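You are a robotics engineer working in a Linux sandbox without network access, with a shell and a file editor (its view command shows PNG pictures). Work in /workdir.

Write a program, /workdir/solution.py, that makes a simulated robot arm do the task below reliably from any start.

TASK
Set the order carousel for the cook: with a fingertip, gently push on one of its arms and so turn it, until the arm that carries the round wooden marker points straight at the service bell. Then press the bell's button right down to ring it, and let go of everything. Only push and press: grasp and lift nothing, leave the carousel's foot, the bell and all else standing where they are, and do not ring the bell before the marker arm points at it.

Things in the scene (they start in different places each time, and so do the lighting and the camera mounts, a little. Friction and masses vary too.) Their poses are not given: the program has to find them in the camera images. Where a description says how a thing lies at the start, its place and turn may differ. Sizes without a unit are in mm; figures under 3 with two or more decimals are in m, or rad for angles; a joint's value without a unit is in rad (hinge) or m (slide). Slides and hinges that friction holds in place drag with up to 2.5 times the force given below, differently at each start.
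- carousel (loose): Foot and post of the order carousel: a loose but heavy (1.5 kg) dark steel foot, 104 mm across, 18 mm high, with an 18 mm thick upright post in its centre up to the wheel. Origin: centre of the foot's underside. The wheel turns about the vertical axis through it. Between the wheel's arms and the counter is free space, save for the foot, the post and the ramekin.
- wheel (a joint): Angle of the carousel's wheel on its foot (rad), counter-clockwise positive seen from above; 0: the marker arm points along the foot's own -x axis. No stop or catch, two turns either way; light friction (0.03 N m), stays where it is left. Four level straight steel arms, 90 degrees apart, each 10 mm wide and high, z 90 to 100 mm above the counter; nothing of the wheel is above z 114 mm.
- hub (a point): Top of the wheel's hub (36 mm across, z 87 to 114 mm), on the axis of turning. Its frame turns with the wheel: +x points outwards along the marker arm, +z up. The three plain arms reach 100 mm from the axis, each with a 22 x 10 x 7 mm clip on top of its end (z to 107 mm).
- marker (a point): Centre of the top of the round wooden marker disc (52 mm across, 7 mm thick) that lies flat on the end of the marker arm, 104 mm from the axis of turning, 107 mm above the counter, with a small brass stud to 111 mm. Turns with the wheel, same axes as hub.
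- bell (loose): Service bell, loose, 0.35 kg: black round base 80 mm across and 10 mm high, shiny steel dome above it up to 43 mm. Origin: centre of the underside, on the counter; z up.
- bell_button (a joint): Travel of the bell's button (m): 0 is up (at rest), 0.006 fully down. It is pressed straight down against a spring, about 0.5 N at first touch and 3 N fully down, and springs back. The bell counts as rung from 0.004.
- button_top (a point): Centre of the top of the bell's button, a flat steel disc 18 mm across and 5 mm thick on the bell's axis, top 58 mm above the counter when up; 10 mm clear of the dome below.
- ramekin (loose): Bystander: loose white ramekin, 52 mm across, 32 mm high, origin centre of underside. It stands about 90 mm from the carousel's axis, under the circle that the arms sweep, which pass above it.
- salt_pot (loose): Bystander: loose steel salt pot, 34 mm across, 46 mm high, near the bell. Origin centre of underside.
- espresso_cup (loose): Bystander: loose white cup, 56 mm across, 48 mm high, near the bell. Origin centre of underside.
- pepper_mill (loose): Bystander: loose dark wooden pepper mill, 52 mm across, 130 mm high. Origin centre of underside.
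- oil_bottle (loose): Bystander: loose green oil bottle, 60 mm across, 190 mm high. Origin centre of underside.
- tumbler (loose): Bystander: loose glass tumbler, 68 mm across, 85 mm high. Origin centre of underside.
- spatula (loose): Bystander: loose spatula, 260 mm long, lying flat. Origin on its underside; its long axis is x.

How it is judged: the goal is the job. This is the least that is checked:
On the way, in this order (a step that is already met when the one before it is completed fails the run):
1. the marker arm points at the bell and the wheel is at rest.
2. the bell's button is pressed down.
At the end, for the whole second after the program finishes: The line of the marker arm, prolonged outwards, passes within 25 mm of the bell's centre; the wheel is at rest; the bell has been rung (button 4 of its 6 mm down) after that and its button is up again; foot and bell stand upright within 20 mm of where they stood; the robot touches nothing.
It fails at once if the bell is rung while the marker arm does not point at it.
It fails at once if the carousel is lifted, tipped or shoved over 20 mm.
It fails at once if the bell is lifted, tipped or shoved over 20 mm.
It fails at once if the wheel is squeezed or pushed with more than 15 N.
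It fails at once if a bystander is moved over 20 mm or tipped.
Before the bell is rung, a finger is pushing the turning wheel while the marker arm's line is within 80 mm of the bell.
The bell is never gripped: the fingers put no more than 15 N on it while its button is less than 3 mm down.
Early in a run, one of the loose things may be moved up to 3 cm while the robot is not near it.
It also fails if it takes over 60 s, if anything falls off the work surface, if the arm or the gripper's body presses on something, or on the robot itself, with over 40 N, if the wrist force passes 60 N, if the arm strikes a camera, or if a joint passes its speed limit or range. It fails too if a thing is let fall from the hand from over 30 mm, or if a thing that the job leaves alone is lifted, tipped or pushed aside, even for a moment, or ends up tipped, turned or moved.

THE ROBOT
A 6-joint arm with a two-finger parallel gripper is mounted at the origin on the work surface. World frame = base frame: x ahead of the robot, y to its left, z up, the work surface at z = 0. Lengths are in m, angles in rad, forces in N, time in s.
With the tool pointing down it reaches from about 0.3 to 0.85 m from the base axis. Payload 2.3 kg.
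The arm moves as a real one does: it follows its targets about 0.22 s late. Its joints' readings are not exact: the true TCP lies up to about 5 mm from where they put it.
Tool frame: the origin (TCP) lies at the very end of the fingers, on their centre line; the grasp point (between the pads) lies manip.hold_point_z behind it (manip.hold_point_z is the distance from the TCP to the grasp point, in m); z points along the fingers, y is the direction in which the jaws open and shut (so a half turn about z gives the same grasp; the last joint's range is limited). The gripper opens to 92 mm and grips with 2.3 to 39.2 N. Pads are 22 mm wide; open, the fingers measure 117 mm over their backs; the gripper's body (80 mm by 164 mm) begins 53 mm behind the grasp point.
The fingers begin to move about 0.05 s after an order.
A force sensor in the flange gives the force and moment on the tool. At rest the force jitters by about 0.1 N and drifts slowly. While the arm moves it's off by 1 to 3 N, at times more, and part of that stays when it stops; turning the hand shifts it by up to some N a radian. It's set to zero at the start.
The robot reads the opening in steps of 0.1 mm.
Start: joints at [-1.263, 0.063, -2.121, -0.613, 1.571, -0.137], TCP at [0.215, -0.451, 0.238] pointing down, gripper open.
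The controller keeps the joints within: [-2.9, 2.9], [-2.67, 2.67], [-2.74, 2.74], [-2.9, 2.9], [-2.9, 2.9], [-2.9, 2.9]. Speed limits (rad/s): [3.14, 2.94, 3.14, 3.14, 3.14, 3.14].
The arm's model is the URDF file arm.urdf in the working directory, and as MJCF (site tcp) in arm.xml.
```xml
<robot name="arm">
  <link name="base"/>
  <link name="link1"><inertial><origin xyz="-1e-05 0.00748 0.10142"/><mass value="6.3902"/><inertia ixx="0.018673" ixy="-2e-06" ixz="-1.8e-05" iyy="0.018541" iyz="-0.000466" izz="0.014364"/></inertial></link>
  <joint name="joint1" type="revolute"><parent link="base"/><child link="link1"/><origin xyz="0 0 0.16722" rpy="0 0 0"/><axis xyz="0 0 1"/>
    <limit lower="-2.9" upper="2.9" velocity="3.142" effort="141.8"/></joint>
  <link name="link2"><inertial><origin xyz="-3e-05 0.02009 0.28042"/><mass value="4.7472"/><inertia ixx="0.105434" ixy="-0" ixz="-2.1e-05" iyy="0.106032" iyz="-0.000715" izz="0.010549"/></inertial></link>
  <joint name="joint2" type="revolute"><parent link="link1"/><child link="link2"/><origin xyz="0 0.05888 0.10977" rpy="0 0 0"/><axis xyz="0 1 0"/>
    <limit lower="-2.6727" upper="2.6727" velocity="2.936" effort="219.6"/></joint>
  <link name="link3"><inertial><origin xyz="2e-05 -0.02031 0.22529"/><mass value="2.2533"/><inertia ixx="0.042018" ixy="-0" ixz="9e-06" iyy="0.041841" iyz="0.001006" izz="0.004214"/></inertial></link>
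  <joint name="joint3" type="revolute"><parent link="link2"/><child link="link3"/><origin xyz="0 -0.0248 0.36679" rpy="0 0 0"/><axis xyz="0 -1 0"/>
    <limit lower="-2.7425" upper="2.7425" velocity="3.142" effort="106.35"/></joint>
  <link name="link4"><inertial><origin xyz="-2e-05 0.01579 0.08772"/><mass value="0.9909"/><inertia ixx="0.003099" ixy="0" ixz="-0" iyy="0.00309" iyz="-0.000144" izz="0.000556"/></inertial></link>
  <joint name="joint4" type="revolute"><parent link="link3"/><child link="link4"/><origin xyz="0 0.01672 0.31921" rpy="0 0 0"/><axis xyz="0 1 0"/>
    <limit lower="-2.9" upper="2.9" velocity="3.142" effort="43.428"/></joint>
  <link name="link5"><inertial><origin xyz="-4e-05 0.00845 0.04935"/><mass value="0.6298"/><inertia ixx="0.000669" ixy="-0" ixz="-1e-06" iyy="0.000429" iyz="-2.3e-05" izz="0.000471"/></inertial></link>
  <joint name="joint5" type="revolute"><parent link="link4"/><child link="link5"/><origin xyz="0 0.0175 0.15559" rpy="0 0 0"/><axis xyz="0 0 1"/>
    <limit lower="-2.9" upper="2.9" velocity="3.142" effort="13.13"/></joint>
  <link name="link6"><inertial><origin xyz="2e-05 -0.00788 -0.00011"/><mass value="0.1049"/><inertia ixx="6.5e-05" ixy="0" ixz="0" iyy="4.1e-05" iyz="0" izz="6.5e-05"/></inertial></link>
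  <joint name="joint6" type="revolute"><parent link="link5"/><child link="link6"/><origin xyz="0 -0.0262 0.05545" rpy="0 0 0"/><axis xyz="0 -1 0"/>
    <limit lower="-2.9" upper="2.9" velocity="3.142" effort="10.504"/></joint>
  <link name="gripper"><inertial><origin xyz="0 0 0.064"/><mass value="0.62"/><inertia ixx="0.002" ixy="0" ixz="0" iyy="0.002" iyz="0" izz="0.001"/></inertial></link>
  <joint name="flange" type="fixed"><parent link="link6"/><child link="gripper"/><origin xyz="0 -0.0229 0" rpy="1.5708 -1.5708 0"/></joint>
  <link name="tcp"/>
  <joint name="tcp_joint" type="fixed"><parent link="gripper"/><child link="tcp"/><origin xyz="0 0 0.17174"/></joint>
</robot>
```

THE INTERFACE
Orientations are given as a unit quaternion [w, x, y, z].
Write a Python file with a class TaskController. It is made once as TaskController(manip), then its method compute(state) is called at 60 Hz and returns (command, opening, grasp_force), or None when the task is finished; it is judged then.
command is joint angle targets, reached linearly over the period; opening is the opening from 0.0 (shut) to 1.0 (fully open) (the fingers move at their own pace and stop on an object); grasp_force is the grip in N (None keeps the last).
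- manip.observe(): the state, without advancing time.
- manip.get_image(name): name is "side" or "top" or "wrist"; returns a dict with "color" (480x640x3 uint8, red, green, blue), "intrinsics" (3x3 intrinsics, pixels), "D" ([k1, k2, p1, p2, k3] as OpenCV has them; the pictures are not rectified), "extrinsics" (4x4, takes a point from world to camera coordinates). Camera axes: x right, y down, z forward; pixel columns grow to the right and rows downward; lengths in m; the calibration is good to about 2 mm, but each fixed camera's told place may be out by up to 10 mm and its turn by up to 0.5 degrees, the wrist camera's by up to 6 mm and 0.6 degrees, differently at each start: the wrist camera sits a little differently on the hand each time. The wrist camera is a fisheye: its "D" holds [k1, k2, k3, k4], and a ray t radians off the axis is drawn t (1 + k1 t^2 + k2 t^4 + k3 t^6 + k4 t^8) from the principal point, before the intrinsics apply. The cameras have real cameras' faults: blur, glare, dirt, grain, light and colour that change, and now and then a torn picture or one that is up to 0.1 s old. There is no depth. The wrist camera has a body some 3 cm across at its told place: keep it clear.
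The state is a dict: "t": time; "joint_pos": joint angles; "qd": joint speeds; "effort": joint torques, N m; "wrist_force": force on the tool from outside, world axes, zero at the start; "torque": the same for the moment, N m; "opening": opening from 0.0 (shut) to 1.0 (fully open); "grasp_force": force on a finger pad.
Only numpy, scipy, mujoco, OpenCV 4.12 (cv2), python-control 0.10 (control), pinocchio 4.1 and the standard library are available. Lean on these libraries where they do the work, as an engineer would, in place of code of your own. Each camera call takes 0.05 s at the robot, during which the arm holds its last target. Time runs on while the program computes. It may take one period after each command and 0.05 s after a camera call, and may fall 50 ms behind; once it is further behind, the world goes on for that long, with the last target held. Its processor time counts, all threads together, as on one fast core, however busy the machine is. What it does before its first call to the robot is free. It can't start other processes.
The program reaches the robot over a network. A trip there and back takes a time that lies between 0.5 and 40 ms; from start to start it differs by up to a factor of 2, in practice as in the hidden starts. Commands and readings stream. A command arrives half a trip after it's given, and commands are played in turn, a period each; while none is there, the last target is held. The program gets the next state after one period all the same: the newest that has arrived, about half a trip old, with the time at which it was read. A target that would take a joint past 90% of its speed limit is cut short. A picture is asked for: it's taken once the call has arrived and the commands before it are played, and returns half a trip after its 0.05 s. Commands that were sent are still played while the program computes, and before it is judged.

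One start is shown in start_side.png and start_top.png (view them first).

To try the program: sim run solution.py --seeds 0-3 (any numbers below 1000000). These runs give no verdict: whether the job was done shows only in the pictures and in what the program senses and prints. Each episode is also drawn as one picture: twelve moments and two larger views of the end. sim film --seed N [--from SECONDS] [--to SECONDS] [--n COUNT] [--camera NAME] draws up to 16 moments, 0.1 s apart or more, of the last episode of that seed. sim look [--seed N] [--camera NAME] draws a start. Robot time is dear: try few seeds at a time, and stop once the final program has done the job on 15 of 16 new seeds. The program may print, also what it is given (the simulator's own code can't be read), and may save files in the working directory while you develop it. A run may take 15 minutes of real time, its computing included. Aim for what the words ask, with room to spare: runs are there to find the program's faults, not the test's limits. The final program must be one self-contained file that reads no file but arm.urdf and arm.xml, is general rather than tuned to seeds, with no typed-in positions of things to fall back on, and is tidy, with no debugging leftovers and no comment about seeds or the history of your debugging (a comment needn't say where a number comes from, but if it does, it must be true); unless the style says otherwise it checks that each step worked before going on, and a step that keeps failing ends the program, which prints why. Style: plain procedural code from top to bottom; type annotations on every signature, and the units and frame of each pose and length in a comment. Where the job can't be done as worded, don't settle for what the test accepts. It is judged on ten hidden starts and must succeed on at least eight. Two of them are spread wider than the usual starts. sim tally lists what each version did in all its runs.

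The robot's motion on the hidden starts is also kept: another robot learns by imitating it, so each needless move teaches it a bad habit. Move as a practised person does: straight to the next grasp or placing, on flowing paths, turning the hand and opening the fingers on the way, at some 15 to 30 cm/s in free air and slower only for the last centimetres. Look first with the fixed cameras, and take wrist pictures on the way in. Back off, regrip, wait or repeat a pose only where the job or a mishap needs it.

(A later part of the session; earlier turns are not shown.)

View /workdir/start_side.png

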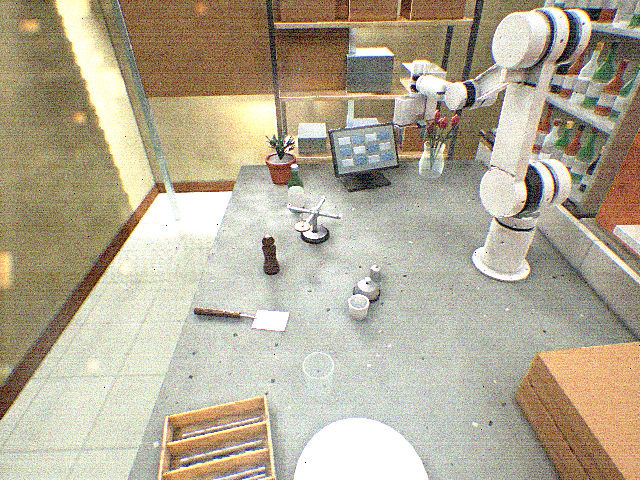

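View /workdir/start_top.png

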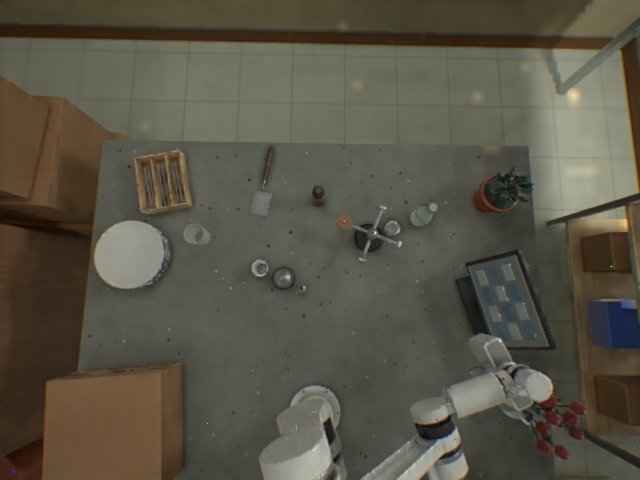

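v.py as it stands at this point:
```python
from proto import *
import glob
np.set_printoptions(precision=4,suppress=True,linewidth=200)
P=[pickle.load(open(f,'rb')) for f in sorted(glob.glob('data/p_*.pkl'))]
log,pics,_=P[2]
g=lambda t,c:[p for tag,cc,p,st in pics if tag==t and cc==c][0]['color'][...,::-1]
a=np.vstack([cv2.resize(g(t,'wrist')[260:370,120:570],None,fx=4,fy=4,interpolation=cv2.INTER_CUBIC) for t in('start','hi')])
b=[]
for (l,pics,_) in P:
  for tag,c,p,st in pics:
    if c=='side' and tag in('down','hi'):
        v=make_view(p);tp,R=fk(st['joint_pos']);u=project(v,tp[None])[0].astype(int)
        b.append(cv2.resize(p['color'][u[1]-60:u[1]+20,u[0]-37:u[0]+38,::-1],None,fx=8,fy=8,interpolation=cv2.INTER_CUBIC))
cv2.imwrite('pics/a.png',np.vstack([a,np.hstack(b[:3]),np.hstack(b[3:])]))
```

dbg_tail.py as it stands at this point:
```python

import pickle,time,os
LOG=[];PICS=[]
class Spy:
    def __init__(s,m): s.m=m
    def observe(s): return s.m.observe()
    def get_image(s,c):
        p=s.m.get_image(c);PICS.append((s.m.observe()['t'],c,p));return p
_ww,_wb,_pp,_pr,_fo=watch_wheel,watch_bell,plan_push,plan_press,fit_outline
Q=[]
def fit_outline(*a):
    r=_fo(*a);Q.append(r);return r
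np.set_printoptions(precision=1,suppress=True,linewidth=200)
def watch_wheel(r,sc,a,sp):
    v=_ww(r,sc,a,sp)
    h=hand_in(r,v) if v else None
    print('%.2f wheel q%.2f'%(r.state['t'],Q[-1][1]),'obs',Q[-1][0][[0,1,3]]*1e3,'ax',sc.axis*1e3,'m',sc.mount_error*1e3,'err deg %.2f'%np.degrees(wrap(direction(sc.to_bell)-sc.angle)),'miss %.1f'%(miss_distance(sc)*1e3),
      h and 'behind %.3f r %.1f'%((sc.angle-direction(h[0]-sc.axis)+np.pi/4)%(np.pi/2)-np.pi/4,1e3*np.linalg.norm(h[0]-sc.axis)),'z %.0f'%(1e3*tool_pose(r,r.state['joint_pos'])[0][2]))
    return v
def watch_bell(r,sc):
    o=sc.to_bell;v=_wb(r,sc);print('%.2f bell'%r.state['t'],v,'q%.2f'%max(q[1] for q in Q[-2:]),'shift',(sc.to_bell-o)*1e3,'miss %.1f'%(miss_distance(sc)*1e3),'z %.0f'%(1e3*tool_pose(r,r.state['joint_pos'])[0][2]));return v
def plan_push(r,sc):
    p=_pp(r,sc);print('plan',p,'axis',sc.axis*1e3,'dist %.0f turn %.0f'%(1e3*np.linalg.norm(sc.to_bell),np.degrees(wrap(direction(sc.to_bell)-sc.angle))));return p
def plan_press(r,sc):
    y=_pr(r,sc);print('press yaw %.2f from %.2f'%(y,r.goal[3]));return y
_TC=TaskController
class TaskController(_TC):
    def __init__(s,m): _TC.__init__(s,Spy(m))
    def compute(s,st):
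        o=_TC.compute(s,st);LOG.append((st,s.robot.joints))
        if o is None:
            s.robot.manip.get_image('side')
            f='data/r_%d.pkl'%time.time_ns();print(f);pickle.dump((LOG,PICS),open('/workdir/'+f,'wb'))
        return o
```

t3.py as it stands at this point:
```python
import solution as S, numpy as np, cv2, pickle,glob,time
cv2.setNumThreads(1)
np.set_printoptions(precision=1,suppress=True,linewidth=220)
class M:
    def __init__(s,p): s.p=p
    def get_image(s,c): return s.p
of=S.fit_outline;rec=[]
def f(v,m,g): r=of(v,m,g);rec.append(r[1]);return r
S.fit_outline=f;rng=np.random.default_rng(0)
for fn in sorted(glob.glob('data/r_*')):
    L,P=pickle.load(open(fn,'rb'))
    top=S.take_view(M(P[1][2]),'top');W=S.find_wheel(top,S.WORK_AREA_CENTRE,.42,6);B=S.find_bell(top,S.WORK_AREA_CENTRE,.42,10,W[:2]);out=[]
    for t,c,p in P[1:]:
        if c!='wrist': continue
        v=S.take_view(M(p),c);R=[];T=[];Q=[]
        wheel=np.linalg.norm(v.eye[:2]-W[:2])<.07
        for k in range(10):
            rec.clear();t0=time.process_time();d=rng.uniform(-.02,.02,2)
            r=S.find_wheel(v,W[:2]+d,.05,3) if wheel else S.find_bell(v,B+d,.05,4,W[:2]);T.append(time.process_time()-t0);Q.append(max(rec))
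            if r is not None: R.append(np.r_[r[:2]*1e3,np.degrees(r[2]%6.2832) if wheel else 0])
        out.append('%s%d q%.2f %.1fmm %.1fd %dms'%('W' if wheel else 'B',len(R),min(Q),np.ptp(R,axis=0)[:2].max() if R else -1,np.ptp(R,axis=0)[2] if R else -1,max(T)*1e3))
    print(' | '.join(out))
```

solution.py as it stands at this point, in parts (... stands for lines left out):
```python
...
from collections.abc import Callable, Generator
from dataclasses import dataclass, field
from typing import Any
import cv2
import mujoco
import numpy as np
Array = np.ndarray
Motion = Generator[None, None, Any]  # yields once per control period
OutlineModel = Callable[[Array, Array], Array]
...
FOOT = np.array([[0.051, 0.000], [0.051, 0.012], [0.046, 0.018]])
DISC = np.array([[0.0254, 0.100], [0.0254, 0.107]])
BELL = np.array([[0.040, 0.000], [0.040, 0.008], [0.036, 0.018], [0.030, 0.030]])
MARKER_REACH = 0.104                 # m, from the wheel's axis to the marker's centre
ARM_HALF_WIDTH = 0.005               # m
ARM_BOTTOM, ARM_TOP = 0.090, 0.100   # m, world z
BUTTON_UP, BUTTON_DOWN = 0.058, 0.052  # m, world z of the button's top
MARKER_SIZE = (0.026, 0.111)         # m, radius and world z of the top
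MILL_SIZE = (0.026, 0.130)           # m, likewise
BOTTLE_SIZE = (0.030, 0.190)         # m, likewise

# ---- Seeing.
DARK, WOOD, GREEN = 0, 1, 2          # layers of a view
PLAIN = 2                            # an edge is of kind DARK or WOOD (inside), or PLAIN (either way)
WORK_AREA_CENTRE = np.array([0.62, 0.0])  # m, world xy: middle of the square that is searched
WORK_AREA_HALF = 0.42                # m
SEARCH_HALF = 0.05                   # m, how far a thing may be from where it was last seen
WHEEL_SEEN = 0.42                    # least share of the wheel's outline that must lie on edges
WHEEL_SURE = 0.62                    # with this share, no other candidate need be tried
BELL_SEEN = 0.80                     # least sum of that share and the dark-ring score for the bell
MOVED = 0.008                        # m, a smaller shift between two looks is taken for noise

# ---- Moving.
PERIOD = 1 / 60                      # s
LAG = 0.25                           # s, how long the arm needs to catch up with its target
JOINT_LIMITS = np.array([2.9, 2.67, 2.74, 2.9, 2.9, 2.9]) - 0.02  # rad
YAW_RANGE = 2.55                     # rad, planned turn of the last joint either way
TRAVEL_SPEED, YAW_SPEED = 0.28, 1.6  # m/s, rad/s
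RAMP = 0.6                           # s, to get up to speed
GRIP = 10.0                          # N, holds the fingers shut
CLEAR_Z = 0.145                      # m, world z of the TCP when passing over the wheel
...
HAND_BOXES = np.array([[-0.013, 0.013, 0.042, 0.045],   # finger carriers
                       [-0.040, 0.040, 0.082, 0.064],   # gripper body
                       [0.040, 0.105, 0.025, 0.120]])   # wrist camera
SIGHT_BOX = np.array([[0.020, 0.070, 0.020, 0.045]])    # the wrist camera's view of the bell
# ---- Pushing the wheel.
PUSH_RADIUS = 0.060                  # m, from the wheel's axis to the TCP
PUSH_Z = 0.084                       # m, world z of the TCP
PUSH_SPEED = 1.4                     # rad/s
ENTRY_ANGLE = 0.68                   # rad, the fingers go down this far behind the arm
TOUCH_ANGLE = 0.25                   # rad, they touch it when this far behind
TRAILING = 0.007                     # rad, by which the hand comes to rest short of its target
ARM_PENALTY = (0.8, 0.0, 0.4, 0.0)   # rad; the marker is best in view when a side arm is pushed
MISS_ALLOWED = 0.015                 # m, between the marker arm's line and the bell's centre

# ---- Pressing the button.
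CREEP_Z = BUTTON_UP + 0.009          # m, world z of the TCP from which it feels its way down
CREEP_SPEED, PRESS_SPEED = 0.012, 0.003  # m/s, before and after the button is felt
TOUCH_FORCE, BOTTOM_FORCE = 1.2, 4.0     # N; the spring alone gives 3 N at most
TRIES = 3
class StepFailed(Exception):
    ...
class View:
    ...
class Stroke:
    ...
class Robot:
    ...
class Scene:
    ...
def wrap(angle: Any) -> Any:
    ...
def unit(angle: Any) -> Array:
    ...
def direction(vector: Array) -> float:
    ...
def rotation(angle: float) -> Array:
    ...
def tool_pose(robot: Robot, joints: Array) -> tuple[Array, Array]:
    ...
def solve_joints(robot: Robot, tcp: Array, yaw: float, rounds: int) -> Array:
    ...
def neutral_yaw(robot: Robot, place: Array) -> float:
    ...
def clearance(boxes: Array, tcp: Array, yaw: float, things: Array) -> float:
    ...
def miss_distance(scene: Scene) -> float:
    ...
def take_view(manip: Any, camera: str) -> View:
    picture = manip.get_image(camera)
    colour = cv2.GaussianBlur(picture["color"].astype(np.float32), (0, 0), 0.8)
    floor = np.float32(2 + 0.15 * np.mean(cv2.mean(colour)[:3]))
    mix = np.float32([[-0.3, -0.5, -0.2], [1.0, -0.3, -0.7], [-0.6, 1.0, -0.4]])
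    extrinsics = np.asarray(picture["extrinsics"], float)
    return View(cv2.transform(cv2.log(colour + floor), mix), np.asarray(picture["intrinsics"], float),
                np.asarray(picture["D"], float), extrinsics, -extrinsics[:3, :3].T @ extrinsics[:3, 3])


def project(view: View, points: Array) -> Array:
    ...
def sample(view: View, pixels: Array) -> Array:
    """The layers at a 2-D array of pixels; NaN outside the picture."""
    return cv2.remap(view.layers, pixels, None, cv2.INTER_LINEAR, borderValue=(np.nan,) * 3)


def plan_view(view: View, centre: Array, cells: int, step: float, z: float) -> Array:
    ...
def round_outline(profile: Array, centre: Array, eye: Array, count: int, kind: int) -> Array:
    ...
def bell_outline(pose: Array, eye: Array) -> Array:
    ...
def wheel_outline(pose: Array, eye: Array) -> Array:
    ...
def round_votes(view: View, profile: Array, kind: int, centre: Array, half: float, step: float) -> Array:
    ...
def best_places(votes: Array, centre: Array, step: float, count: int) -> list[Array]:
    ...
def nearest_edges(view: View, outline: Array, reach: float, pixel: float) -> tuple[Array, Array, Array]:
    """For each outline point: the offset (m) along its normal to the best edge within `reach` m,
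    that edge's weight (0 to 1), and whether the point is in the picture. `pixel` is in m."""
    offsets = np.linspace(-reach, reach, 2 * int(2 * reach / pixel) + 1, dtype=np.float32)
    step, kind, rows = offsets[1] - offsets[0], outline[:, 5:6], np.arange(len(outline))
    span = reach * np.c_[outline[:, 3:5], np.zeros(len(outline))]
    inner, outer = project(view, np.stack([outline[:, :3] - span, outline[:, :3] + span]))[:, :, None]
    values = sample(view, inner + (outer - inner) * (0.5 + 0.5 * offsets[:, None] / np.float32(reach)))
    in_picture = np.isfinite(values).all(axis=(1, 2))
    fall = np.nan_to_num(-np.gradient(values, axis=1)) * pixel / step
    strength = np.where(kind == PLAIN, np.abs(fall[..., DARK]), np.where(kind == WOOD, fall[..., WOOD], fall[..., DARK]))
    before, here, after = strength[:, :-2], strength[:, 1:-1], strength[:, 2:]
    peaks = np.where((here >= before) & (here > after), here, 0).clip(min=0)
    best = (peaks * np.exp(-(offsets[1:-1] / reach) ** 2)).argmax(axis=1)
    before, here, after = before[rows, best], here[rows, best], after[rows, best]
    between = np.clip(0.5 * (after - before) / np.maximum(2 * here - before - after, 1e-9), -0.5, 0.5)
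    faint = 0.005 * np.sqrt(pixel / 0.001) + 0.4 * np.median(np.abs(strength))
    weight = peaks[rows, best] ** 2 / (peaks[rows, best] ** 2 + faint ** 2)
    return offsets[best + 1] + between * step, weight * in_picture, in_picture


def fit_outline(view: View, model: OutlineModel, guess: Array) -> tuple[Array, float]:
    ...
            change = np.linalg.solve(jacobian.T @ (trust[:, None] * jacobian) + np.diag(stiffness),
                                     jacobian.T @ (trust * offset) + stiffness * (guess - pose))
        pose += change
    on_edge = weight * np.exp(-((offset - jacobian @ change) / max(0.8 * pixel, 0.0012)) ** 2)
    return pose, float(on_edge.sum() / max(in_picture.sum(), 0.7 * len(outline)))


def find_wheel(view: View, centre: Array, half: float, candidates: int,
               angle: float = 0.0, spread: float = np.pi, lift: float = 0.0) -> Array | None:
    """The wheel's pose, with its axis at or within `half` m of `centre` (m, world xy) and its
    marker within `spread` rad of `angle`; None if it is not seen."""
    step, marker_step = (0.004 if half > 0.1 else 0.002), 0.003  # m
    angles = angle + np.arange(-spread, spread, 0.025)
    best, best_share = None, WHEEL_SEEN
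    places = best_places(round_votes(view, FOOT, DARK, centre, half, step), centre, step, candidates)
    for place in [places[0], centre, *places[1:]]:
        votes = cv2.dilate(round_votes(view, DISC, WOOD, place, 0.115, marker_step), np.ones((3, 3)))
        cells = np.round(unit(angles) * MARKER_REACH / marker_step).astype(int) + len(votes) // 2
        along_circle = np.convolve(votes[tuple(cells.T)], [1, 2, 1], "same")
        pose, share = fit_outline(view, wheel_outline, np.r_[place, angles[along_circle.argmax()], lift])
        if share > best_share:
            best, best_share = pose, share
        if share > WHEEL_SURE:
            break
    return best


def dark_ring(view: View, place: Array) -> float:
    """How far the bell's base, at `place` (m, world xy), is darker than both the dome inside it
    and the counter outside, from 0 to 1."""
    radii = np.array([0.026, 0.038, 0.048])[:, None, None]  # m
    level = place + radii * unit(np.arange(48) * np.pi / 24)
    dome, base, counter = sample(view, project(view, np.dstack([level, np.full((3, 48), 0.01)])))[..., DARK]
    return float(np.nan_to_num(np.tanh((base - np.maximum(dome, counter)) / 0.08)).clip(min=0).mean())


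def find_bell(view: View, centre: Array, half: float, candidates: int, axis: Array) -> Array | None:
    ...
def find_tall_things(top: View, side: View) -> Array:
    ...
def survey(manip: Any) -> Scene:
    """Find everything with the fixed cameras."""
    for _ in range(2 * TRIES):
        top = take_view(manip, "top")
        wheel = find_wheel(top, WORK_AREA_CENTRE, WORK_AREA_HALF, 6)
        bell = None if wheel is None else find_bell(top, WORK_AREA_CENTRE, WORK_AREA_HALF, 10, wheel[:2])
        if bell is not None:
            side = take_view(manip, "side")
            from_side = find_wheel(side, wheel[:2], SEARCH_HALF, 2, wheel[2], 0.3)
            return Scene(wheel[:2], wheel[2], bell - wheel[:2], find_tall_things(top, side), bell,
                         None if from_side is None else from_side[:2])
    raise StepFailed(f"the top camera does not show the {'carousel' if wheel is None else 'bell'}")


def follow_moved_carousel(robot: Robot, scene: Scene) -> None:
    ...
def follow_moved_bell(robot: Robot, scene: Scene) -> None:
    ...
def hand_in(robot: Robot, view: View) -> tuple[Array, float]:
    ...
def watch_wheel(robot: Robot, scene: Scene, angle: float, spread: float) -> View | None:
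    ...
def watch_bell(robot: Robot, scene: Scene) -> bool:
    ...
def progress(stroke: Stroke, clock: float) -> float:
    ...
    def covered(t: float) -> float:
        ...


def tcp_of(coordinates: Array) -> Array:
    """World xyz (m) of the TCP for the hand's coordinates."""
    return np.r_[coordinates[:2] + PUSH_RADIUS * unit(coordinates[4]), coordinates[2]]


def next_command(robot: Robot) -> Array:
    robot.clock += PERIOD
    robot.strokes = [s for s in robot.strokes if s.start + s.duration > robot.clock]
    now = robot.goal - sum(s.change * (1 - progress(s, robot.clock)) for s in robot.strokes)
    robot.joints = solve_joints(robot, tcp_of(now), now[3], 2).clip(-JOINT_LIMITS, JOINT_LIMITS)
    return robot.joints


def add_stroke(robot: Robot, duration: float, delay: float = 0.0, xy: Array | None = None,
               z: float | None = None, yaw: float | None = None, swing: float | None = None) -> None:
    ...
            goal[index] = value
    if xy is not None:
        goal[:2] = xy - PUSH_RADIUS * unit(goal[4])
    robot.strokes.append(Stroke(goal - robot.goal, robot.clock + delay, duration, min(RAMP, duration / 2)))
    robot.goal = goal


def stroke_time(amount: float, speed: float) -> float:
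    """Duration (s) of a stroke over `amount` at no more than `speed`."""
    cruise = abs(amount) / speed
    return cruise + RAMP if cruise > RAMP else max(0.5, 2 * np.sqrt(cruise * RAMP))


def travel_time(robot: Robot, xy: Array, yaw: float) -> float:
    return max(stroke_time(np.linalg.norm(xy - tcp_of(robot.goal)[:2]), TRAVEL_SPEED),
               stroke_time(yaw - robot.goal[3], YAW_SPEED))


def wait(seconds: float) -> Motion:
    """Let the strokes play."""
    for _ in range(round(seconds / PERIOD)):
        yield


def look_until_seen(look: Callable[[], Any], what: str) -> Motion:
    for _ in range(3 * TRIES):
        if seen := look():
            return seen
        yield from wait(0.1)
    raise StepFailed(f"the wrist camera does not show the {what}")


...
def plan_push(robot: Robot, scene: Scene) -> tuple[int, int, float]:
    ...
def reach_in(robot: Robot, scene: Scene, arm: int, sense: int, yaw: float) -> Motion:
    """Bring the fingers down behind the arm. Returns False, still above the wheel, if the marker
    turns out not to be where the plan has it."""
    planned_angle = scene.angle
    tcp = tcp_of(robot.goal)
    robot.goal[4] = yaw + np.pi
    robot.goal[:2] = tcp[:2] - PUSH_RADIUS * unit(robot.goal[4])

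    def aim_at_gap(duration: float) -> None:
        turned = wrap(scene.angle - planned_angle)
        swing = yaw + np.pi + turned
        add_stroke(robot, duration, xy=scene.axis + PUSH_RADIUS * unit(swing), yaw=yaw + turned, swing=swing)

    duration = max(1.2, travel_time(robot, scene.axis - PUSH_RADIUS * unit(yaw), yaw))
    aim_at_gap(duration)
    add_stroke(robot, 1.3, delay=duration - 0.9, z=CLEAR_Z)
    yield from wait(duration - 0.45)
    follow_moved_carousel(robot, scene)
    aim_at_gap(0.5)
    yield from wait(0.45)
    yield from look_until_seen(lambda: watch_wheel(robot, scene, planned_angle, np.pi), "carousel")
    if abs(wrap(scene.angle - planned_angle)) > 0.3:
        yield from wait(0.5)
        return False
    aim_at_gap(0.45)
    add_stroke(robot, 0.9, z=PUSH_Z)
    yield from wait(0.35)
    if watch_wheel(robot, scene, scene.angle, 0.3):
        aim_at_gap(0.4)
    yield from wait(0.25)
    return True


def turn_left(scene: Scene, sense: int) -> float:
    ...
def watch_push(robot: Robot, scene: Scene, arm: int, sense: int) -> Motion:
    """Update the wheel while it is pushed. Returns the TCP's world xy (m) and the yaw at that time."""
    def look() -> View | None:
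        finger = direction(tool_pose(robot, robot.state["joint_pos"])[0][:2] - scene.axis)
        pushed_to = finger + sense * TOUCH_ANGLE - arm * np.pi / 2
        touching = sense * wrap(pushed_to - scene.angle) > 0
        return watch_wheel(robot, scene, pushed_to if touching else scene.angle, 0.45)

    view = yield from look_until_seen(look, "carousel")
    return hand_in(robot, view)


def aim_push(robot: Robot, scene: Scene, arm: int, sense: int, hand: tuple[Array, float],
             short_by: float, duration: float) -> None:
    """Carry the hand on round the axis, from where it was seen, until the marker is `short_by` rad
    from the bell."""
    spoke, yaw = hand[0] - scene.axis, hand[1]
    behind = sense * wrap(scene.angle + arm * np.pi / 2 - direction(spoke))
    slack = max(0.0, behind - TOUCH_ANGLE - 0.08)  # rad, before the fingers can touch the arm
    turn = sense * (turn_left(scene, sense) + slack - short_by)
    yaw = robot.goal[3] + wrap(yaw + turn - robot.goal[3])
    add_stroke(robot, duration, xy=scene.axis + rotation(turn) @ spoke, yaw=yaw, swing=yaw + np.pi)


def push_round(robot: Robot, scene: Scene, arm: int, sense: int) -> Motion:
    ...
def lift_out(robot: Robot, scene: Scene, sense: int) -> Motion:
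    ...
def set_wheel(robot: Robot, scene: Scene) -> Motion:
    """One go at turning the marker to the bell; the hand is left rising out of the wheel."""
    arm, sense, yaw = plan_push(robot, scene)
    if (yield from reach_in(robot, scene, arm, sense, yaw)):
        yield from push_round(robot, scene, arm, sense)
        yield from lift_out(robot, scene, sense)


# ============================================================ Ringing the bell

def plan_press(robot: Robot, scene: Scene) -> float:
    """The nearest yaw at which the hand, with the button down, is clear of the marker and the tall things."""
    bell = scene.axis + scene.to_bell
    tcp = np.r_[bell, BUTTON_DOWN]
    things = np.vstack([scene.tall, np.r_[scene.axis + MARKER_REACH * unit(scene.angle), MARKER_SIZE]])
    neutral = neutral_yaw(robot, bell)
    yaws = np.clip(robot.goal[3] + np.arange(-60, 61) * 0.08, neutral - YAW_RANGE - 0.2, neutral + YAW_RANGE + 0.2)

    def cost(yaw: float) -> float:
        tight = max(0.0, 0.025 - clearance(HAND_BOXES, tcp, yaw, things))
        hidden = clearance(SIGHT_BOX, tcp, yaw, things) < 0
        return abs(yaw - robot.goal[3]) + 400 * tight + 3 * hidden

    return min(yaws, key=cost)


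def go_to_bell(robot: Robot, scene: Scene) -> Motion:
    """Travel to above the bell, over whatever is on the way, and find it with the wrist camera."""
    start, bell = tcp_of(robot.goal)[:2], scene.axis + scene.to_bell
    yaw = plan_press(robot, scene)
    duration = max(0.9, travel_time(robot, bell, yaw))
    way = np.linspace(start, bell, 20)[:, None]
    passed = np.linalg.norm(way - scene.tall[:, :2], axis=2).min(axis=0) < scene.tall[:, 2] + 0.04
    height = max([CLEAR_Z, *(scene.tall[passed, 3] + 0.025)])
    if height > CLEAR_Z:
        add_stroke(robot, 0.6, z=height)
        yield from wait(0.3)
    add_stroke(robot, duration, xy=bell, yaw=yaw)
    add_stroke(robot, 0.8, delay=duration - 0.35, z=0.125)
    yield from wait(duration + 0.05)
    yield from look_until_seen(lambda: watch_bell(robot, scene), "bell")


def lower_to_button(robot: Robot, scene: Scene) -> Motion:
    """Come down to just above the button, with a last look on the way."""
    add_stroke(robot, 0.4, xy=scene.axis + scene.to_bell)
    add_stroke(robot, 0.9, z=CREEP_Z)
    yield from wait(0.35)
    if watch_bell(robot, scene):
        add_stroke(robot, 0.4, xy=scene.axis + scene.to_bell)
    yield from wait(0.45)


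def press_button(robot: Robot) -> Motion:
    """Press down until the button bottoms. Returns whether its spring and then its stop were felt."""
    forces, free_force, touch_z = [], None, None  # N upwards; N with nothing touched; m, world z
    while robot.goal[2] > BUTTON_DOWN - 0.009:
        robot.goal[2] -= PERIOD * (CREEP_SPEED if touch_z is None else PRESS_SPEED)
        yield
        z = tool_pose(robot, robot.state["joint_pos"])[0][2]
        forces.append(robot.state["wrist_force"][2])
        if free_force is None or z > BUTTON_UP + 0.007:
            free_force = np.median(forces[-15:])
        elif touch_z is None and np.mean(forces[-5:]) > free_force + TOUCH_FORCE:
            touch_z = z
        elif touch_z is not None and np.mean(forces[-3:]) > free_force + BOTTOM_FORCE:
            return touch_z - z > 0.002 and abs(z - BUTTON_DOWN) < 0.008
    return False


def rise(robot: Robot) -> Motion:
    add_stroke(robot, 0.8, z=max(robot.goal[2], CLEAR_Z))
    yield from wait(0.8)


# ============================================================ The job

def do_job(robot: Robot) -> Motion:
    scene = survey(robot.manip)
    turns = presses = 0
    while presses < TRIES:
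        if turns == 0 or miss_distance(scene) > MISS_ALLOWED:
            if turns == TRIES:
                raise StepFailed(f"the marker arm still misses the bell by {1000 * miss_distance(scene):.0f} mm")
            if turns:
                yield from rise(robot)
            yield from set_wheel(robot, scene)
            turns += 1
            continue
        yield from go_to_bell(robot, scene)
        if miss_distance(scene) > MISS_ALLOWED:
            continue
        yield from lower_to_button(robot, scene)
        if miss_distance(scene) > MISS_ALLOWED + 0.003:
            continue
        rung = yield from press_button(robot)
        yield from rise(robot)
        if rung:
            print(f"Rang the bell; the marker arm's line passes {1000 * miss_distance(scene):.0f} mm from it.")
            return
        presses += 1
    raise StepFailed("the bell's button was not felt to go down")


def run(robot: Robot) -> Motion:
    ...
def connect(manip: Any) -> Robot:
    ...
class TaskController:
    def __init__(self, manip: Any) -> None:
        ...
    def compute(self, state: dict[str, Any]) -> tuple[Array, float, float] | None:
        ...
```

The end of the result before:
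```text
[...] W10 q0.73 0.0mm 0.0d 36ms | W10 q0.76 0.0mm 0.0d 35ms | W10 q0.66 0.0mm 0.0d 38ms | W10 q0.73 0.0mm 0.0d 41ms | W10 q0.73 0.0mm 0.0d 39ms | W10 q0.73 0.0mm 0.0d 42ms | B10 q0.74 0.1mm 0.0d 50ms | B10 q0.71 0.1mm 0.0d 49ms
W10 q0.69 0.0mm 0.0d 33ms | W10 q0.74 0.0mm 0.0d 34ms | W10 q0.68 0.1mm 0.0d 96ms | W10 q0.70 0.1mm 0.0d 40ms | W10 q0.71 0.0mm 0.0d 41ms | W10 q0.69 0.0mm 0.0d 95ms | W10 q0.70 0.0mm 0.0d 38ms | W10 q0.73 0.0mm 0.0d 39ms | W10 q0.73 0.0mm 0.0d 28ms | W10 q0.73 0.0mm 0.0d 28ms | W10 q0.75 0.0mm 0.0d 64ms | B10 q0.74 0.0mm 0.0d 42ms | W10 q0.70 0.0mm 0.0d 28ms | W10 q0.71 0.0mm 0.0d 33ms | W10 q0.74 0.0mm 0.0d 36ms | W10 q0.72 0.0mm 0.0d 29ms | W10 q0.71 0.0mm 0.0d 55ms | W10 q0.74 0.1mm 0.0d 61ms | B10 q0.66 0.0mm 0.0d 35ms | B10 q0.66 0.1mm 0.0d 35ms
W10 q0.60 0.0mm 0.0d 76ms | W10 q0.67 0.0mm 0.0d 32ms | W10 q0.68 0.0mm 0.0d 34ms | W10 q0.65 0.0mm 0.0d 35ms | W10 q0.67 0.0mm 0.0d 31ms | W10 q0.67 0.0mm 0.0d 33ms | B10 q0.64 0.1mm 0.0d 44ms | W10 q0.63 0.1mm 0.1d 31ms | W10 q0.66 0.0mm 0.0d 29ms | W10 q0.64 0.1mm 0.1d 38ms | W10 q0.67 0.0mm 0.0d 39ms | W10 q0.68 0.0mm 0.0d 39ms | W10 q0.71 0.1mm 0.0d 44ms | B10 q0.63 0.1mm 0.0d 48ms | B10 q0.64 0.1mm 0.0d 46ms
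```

```bash
cd /workdir; python - <<'E'
s=open('solution.py').read()
def R(a,b,n=1):
    global s
    assert s.count(a)==n,(a,s.count(a))
    s=s.replace(a,b)
R("WHEEL_SURE = 0.62","WHEEL_SURE = 0.56")
R("touch_z - z > 0.002","touch_z - z > 0.0012")
R("CREEP_Z = ","PRESS_REACH = 0.153                  # m from the wheel's axis; nearer in, the fingers crowd the marker\nCREEP_Z = ")
R('''def plan_press(''','''def press_place(scene: Scene) -> Array:
    """World xy (m) of the TCP on the button: its middle, or a little outwards if the marker is very near."""
    outwards = np.clip(PRESS_REACH - np.linalg.norm(scene.to_bell), 0.0, 0.009)
    return scene.axis + scene.to_bell + outwards * unit(direction(scene.to_bell))


def plan_press(''')
R('''    bell = scene.axis + scene.to_bell
    tcp''','''    bell = press_place(scene)
    tcp''')
R("xy=scene.axis + scene.to_bell)","xy=press_place(scene))",2)
R('''    start, bell = tcp_of(robot.goal)[:2], scene.axis + scene.to_bell
    yaw = plan_press(robot, scene)
''','''    bell, yaw = press_place(scene), plan_press(robot, scene)
''')
R('''    way = np.linspace(start, bell, 20)[:, None]
    passed = np.linalg.norm(way - scene.tall[:, :2], axis=2).min(axis=0) < scene.tall[:, 2] + 0.04
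    height = max([CLEAR_Z, *(scene.tall[passed, 3] + 0.025)])
''','''    height = passing_height(robot, scene, bell)
''')
R('''def wait(''','''def passing_height(robot: Robot, scene: Scene, xy: Array) -> float:
    """World z (m) at which the TCP clears everything on the straight way to world `xy` (m)."""
    way = np.linspace(tcp_of(robot.goal)[:2], xy, 20)[:, None]
    passed = np.linalg.norm(way - scene.tall[:, :2], axis=2).min(axis=0) < scene.tall[:, 2] + 0.04
    return max([CLEAR_Z, *(scene.tall[passed, 3] + 0.025)])


def wait(''')
a=s.index("def rise(");b=s.index("# ============================================================ The job")
s=s[:a]+s[b:]
R('''def look_until_seen(''','''def rise(robot: Robot, z: float = CLEAR_Z) -> Motion:
    """Go straight up until the TCP is at least at world `z` (m)."""
    add_stroke(robot, 0.8, z=max(robot.goal[2], z))
    yield from wait(0.8)


def look_until_seen(''')
R('''                yield from rise(robot)
            yield from set_wheel''','''                yield from rise(robot, passing_height(robot, scene, scene.axis))
            yield from set_wheel''')
R('''    strength = np.where(kind == PLAIN, np.abs(fall[..., DARK]), np.where(kind == WOOD, fall[..., WOOD], fall[..., DARK]))
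''','''    strength = np.select([kind == DARK, kind == WOOD], [fall[..., DARK], fall[..., WOOD]], np.abs(fall[..., DARK]))
''')
R('''def stroke_time(amount: float, speed: float) -> float:
    """Duration (s) of a stroke over `amount` at no more than `speed`."""''','''def stroke_time(amount: float, speed: float) -> float:
    """Duration (s) of a stroke over `amount` (m or rad) at no more than `speed` (that per s)."""''')
R('''def travel_time(robot: Robot, xy: Array, yaw: float) -> float:
''','''def travel_time(robot: Robot, xy: Array, yaw: float) -> float:
    """Duration (s) of a stroke that takes the TCP to world `xy` (m) and the hand to `yaw`."""
''')
R('''    """Carry the hand on round the axis, from where it was seen, until the marker is `short_by` rad
    from the bell."""''','''    """Carry the hand on round the axis, from where it was seen (`hand`: the TCP's world xy in m,
    and the yaw), until the marker is `short_by` rad from the bell."""''')
R('''def next_command(robot: Robot) -> Array:
''','''def next_command(robot: Robot) -> Array:
    """Joint targets (rad) for the next period."""
''')
R('''def do_job(robot: Robot) -> Motion:
''','''def do_job(robot: Robot) -> Motion:
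    """The button is pressed only once the wrist camera has seen both wheel and bell, and they line up."""
''')
open('solution.py','w').write(s)
E
awk 'length>120' solution.py; sim run solution.py --seeds 100-103
```

```text
seed 100: ran (10.17 s)
  peaks (forces smoothed over 0.04 s; joint_speed as a share of its limit): {'wrist_N': 2.84, 'joint_speed': 0.48}
  printed:
    Stopped: the wrist camera does not show the carousel.
seed 101: ran (13.52 s)
  peaks (forces smoothed over 0.04 s; joint_speed as a share of its limit): {'wrist_N': 6.94, 'joint_speed': 0.48}
  printed:
    Rang the bell; the marker arm's line passes 4 mm from it.
seed 102: ran (12.8 s)
  peaks (forces smoothed over 0.04 s; joint_speed as a share of its limit): {'wrist_N': 7.23, 'joint_speed': 0.3}
  printed:
    Rang the bell; the marker arm's line passes 4 mm from it.
seed 103: ran (11.95 s)
  peaks (forces smoothed over 0.04 s; joint_speed as a share of its limit): {'wrist_N': 8.43, 'joint_speed': 0.46}
  printed:
    Rang the bell; the marker arm's line passes 2 mm from it.
seed 100 drawn, picture: /workdir/pics/film_30_100.png
seed 101 drawn, picture: /workdir/pics/film_30_101.png
seed 102 drawn, picture: /workdir/pics/film_30_102.png
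seed 103 drawn, picture: /workdir/pics/film_30_103.png
4 run
```

```bash
cd /workdir; sed -i 's/%(r.state\[.t.\],Q\[-1\]\[1\])/%(r.state["t"],max(q[1] for q in Q))/; s/    v=_ww(r,sc,a,sp)/    Q.clear();v=_ww(r,sc,a,sp)/' dbg_tail.py; cat solution.py dbg_tail.py > dbg.py; sim run dbg.py --seeds 100
cat > t4.py <<'E'
import numpy as np, cv2, pickle,glob
L,P=pickle.load(open(sorted(glob.glob('data/r_*'))[-1],'rb'))
ims=[p['color'][...,::-1] for t,c,p in P if c=='wrist'][1:10]
ims+=[ims[0]*0]*(9-len(ims))
cv2.imwrite('pics/a.png',np.vstack([np.hstack(ims[i:i+3]) for i in(0,3,6)]))
E
python t4.py
```

View /workdir/pics/a.png

```text
seed 100: ran (10.27 s, 0.05 s of it while the program computed)
  peaks (forces smoothed over 0.04 s; joint_speed as a share of its limit): {'wrist_N': 2.89, 'joint_speed': 0.48}
  printed:
    plan (0, 1, np.float64(-2.249254471337024)) axis [668.8 131.2] dist 367 turn 169
    3.73 wheel q0.56 obs [675.4 154.4   1.9] ax [675.4 154.4] m [-0.  0.] err deg 169.32 miss 367.5 behind -0.591 r 29.9 z 188
    4.13 wheel q0.60 obs [675.4 154.1   2.3] ax [675.4 154.3] m [-0.  0.] err deg 169.15 miss 367.5 behind -0.744 r 43.7 z 150
    6.67 wheel q0.35 obs [659.1 149.3   5.2] ax [675.4 154.3] m [-0.  0.] err deg 169.15 miss 367.5 None z 84
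    6.83 wheel q0.34 obs [660.8 162.1  -0.6] ax [675.4 154.3] m [-0.  0.] err deg 169.15 miss 367.5 None z 83
    6.99 wheel q0.32 obs [667.2 155.3   2.3] ax [675.4 154.3] m [-0.  0.] err deg 169.15 miss 367.5 None z 83
    7.15 wheel q0.36 obs [665.3 155.3   1.9] ax [675.4 154.3] m [-0.  0.] err deg 169.15 miss 367.5 None z 84
    7.31 wheel q0.36 obs [671.  160.2   0.3] ax [675.4 154.3] m [-0.  0.] err deg 169.15 miss 367.5 None z 84
    7.47 wheel q0.34 obs [660.3 148.8   3.8] ax [675.4 154.3] m [-0.  0.] err deg 169.15 miss 367.5 None z 84
    7.62 wheel q0.36 obs [662.9 147.2  -4.6] ax [675.4 154.3] m [-0.  0.] err deg 169.15 miss 367.5 None z 84
    7.79 wheel q0.37 obs [667.2 157.5  -7.6] ax [675.4 154.3] m [-0.  0.] err deg 169.15 miss 367.5 None z 84
    7.95 wheel q0.35 obs [664.8 152.6   2.7] ax [675.4 154.3] m [-0.  0.] err deg 169.15 miss 367.5 None z 84
    Stopped: the wrist camera does not show the carousel.
    data/r_1799222249351334359.pkl
seed 100 drawn, picture: /workdir/pics/film_31_100.png
1 run
```

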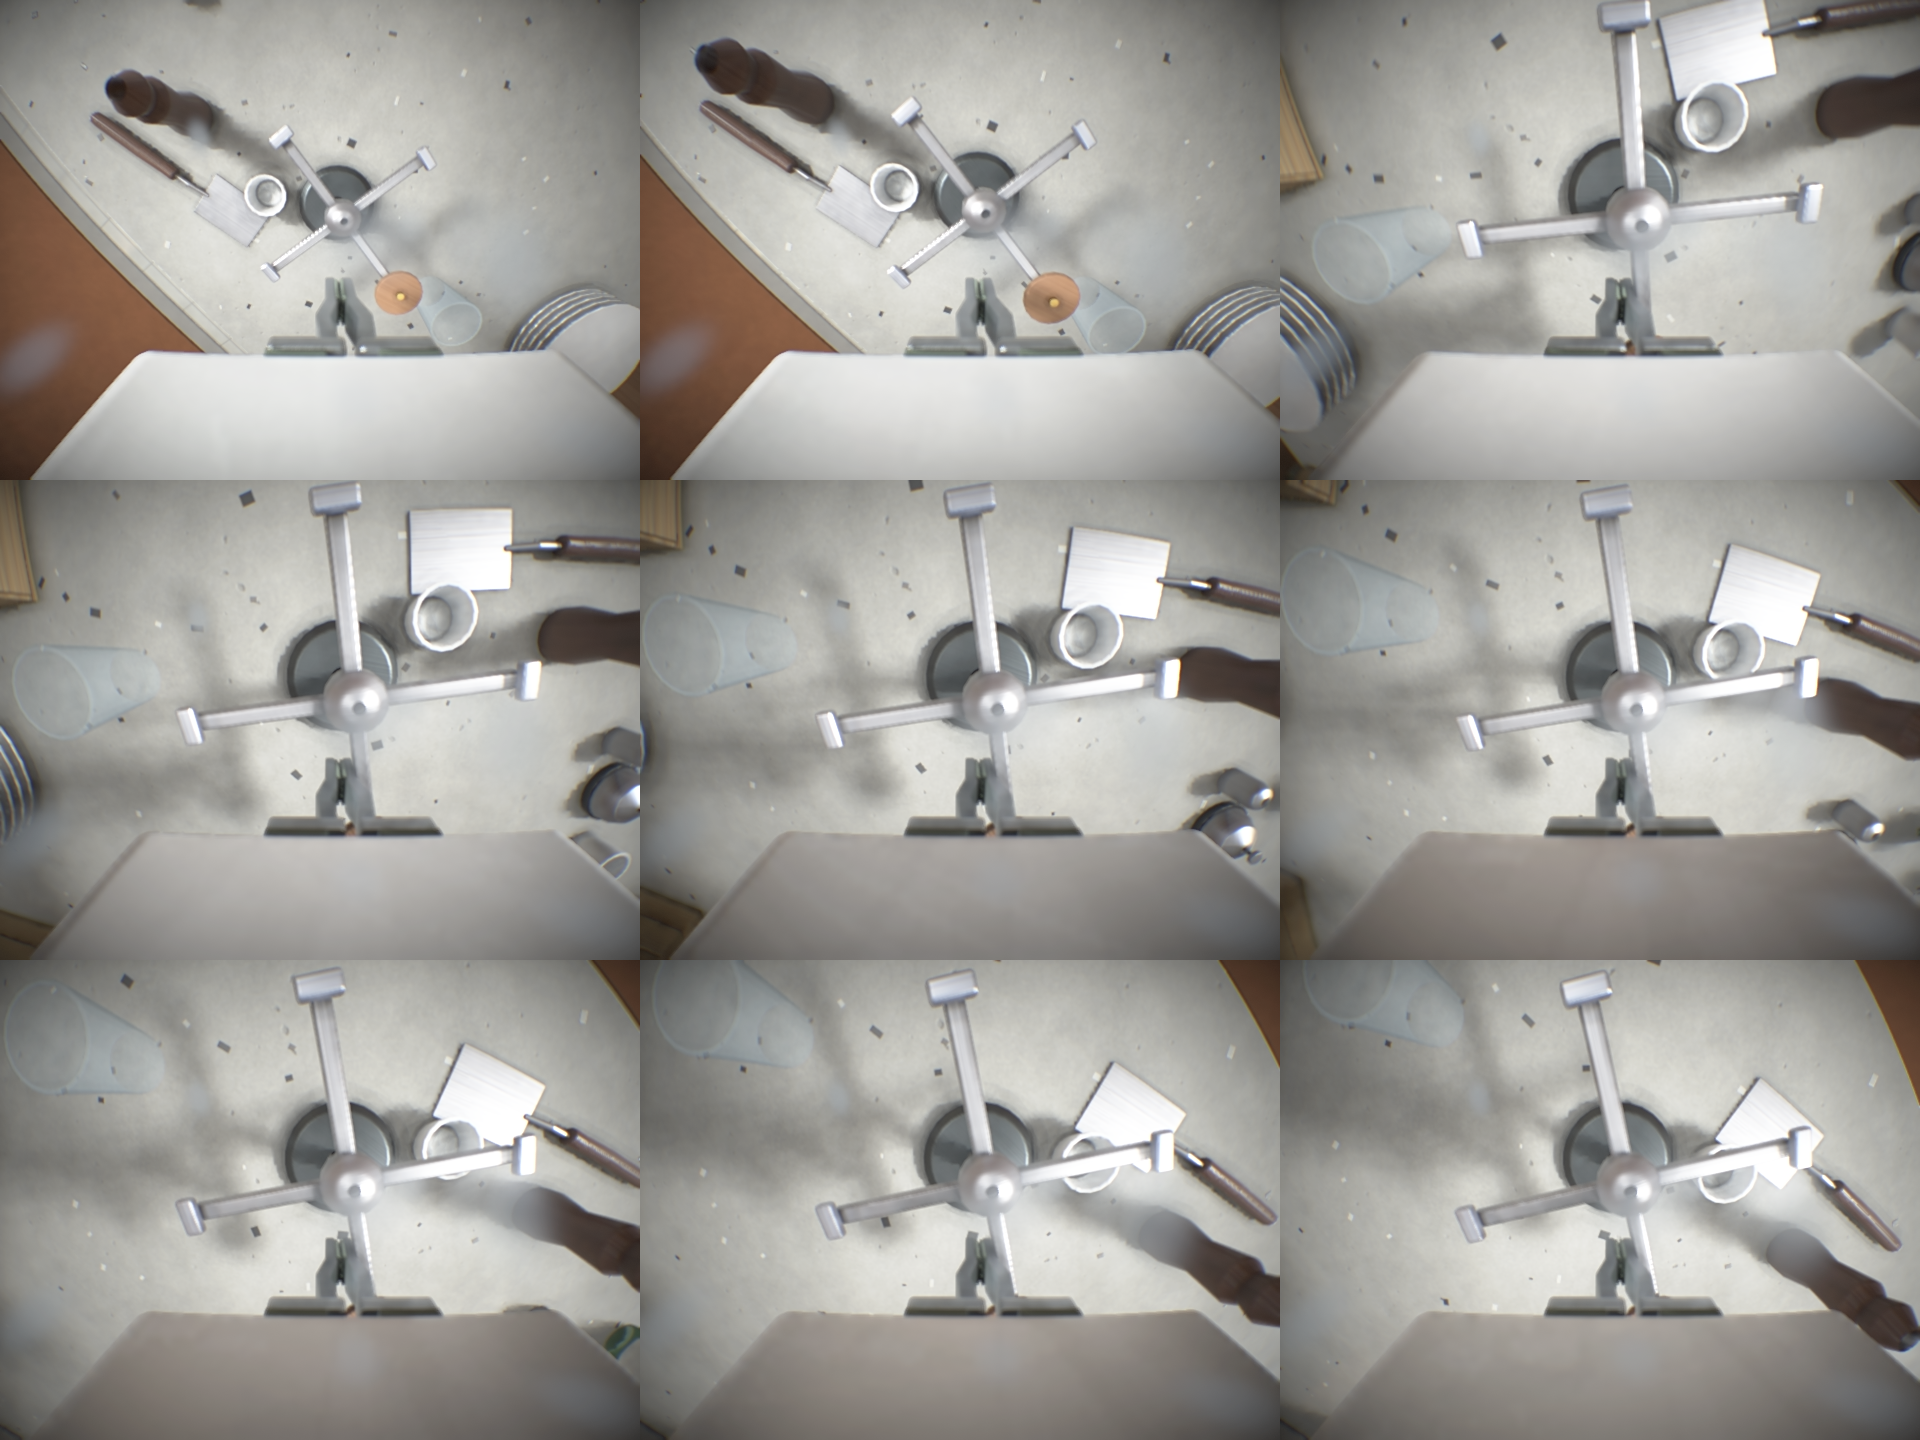

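```bash
cd /workdir; python - <<'E'
s=open('solution.py').read()
def R(a,b,n=1):
    global s
    assert s.count(a)==n,(a,s.count(a))
    s=s.replace(a,b)
R("WORK_AREA_CENTRE = ","HAND_ROW = 335                       # from this row down, the wrist picture shows the hand itself\nWORK_AREA_CENTRE = ")
R('''    extrinsics = np.asarray(picture["extrinsics"], float)
    return View(cv2.transform(cv2.log(colour + floor), mix), np.asarray(picture["intrinsics"], float),
                np.asarray(picture["D"], float), extrinsics, -extrinsics[:3, :3].T @ extrinsics[:3, 3])
''','''    layers = cv2.transform(cv2.log(colour + floor), mix)
    if camera == "wrist":
        layers[HAND_ROW:] = np.nan
    intrinsics, distortion, extrinsics = (np.asarray(picture[key], float) for key in ("intrinsics", "D", "extrinsics"))
    return View(layers, intrinsics, distortion, extrinsics, -extrinsics[:3, :3].T @ extrinsics[:3, 3])
''')
R("NaN outside the picture.","NaN where nothing of the scene is seen.")
a=s.index("def find_wheel(");b=s.index("def dark_ring")
s=s[:a]+'''def angle_votes(view: View, place: Array, angles: Array) -> Array:
    """How well the marker and the four arms match the picture at each of `angles`, with the wheel's
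    axis at `place` (m, world xy)."""
    step = 0.003  # m
    marker = cv2.dilate(round_votes(view, DISC, WOOD, place, 0.115, step), np.ones((3, 3)))
    cells = np.round(unit(angles) * MARKER_REACH / step).astype(int) + len(marker) // 2
    arms = (angles[:, None] + np.arange(4) * np.pi / 2).reshape(-1, 1, 1)
    radii = np.array([0.045, 0.060, 0.075])[:, None]            # m, along an arm
    across = np.array([-0.010, -0.002, 0.002, 0.010])           # m, beside, on, on and beside it
    level = place + radii[..., None] * unit(arms + across / radii)
    points = np.concatenate([level, np.full((*level.shape[:-1], 1), ARM_TOP)], axis=-1).reshape(-1, 4, 3)
    left, on_left, on_right, right = np.nan_to_num(sample(view, project(view, points))[..., DARK]).T
    bar = np.sqrt(((left - on_left) * (right - on_right)).clip(min=0))
    votes = marker[tuple(cells.T)] + np.tanh(bar / 0.1).reshape(len(angles), -1).mean(axis=1)
    return np.convolve(votes, [1, 2, 1], "same")


def find_wheel(view: View, centre: Array, half: float, candidates: int,
               angle: float = 0.0, spread: float = np.pi, lift: float = 0.0) -> Array | None:
    """The wheel's pose, with its axis at or within `half` m of `centre` (m, world xy) and its
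    marker at or within `spread` rad of `angle`; None if it is not seen."""
    step = 0.004 if half > 0.1 else 0.002  # m
    turns = np.arange(-spread, spread, 0.025)
    best, best_share = None, WHEEL_SEEN
    places = best_places(round_votes(view, FOOT, DARK, centre, half, step), centre, step, candidates)
    for place in [places[0], centre, *places[1:]]:
        votes = angle_votes(view, place, angle + turns)
        for index in {votes.argmax(), np.where(np.abs(turns) < 0.5, votes, -np.inf).argmax()}:
            pose, share = fit_outline(view, wheel_outline, np.r_[place, angle + turns[index], lift])
            if share > best_share:
                best, best_share = pose, share
        if best_share > WHEEL_SURE:
            break
    return best


'''+s[b:]
R('''            return Scene(wheel[:2], wheel[2], bell - wheel[:2], find_tall_things(top, side), bell,
                         None if from_side is None else from_side[:2])
''','''            side_axis = None if from_side is None else from_side[:2]
            axis = wheel[:2] if side_axis is None else (wheel[:2] + side_axis) / 2
            return Scene(axis, wheel[2], bell - wheel[:2], find_tall_things(top, side), bell, side_axis)
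''')
R("ARM_PENALTY = (0.8, 0.0, 0.4, 0.0)   # rad; the marker is best in view when a side arm is pushed",
  "ARM_PENALTY = (2.0, 0.0, 0.4, 0.0)   # for each arm; the marker is best in view when a side arm is pushed")
R('''    aim_at_gap(0.45)
    add_stroke(robot, 0.9, z=PUSH_Z)
    yield from wait(0.35)
''','''    extra = 8 * max(0.0, np.linalg.norm(scene.axis - robot.goal[:2]) - 0.012)  # s, for a large correction
    aim_at_gap(0.45 + extra)
    add_stroke(robot, 0.9, delay=extra, z=PUSH_Z)
    yield from wait(0.35 + extra)
''')
R('''        touching = sense * wrap(pushed_to - scene.angle) > 0
        return watch_wheel(robot, scene, pushed_to if touching else scene.angle, 0.45)
''','''        if sense * wrap(pushed_to - scene.angle) > 0:
            scene.angle = pushed_to
        return watch_wheel(robot, scene, scene.angle, 0.45)
''')
R('''        yield from push_round(robot, scene, arm, sense)
        yield from lift_out''','''        try:
            yield from push_round(robot, scene, arm, sense)
        except StepFailed as failure:
            print(f"Push broken off: {failure}.")
        yield from lift_out''')
R('''    view = yield from look_until_seen(look, "carousel")''','''    view = yield from look_until_seen(look, "carousel")''')
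open('solution.py','w').write(s)
E
grep -n "wrap(pushed_to" solution.py; awk 'length>120' solution.py; sed -i 's/if c!=.wrist.: continue/if c!="wrist": continue/; s/S.find_wheel(v,W\[:2\]+d,.05,3) if wheel/S.find_wheel(v,W[:2]+d,.05,3,*hint(v)) if wheel/' t3.py
python - <<'E'
s=open('/workdir/t3.py').read()
s=s.replace("for fn in","""def hint(v):
    if '2249351' in fn and v.eye[2]<.25:
        a=v.extrinsics[0];return np.arctan2(a[0],-a[1])+np.pi+.2+rng.uniform(-.15,.15),.45
    r=S.find_wheel(v,W[:2],.05,3);rec.clear()
    return r[2]+rng.uniform(-.15,.15),.45
for fn in""").replace("rec.clear();t0","rec.clear();h=hint(v) if wheel else 0;t0").replace("*hint(v)","*h").replace("range(10)","range(6)")
open('/workdir/t3.py','w').write(s)
E
python t3.py; python t1.py | cut -c1-150
```

```text
636:        if sense * wrap(pushed_to - scene.angle) > 0:
W6 q0.68 0.0mm 0.0d 37ms | W6 q0.70 0.1mm 0.0d 38ms | W6 q0.75 0.0mm 0.0d 39ms | W6 q0.81 0.0mm 0.0d 38ms | W6 q0.79 0.0mm 0.0d 38ms | B6 q0.73 0.0mm 0.0d 45ms | B6 q0.65 0.0mm 0.0d 45ms
W6 q0.63 0.0mm 0.0d 30ms | W6 q0.66 0.0mm 0.0d 37ms | W6 q0.69 0.0mm 0.0d 43ms | W6 q0.76 0.0mm 0.0d 43ms | W6 q0.72 0.0mm 0.0d 99ms | W6 q0.71 0.0mm 0.0d 42ms | B6 q0.50 0.1mm 0.0d 53ms | B6 q0.42 0.1mm 0.0d 49ms
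W6 q0.61 0.1mm 0.1d 36ms | W6 q0.65 0.0mm 0.0d 38ms | W6 q0.64 0.0mm 0.0d 38ms | W6 q0.62 0.1mm 0.0d 34ms | W6 q0.62 0.1mm 0.0d 34ms | W6 q0.64 0.0mm 0.0d 62ms | B6 q0.72 0.0mm 0.0d 46ms | B6 q0.68 0.0mm 0.0d 49ms
W6 q0.69 0.1mm 0.0d 38ms | W6 q0.76 0.0mm 0.0d 31ms | W6 q0.73 0.0mm 0.0d 29ms | W6 q0.77 0.0mm 0.0d 30ms | W6 q0.79 0.0mm 0.0d 36ms | W6 q0.77 0.0mm 0.0d 36ms | B6 q0.78 0.1mm 0.0d 43ms | B6 q0.64 0.0mm 0.0d 40ms
W6 q0.73 0.0mm 0.0d 44ms | W6 q0.76 0.0mm 0.0d 40ms | W6 q0.66 0.0mm 0.0d 38ms | W6 q0.73 0.0mm 0.0d 41ms | W6 q0.73 0.0mm 0.0d 41ms | W6 q0.73 0.0mm 0.0d 42ms | B6 q0.74 0.1mm 0.0d 48ms | B6 q0.70 0.0mm 0.0d 51ms
W6 q0.69 0.0mm 0.0d 38ms | W6 q0.74 0.0mm 0.0d 34ms | W6 q0.68 0.0mm 0.0d 90ms | W6 q0.70 0.0mm 0.0d 44ms | W6 q0.72 0.0mm 0.0d 38ms | W6 q0.69 0.0mm 0.0d 94ms | W6 q0.70 0.0mm 0.0d 37ms | W6 q0.73 0.0mm 0.0d 37ms | W6 q0.73 0.0mm 0.0d 41ms | W6 q0.74 0.0mm 0.0d 38ms | W6 q0.75 0.0mm 0.0d 39ms | B6 q0.74 0.0mm 0.0d 48ms | W6 q0.70 0.0mm 0.0d 38ms | W6 q0.71 0.0mm 0.0d 40ms | W6 q0.75 0.0mm 0.0d 38ms | W6 q0.73 0.0mm 0.0d 40ms | W6 q0.71 0.0mm 0.0d 43ms | W6 q0.74 0.0mm 0.0d 38ms | B6 q0.66 0.0mm 0.0d 45ms | B6 q0.66 0.1mm 0.0d 46ms
W6 q0.60 0.0mm 0.0d 34ms | W6 q0.67 0.1mm 0.0d 40ms | W6 q0.68 0.0mm 0.0d 39ms | W6 q0.65 0.0mm 0.0d 43ms | W6 q0.67 0.0mm 0.0d 37ms | W6 q0.67 0.1mm 0.0d 45ms | B6 q0.65 0.1mm 0.0d 56ms | W6 q0.63 0.1mm 0.1d 41ms | W6 q0.66 0.0mm 0.0d 45ms | W6 q0.64 0.1mm 0.1d 43ms | W6 q0.67 0.0mm 0.0d 45ms | W6 q0.68 0.0mm 0.0d 41ms | W6 q0.71 0.0mm 0.0d 39ms | B6 q0.63 0.1mm 0.0d 47ms | B6 q0.64 0.1mm 0.0d 42ms
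W6 q0.56 0.0mm 0.0d 111ms | W6 q0.60 0.1mm 0.1d 40ms | W5 q0.36 0.2mm 19.7d 127ms | W2 q0.38 0.5mm 7.5d 76ms | W1 q0.38 0.0mm 0.0d 96ms | W4 q0.37 0.2mm 8.6d 128ms | W3 q0.40 0.1mm 0.8d 119ms | W4 q0.37 9.0mm 25.4d 86ms | W2 q0.39 0.0mm 0.5d 85ms | W3 q0.36 0.5mm 12.8d 84ms | W2 q0.37 0.0mm 0.2d 123ms
0 [0.64  0.017] w 0.62/0.21 b [0.605 0.894] [0.309 0.076] side 0.58 [-5.  2.] [0. 0. 0. 0. 0.] tall [0.166 0.359] [0.324 0.306] 0.28
Traceback (most recent call last):
  File "/workdir/t1.py", line 21, in <module>
    print(n,sc.axis,'w %.2f/%.2f'%(max(r[2] for r in w if near(r,sc.axis)),max(r[2] for r in w if not near(r,sc.axis))),
                                                                           ~~~^^^^^^^^^^^^^^^^^^^^^^^^^^^^^^^^^^^^^^^^
ValueError: max() iterable argument is empty
```

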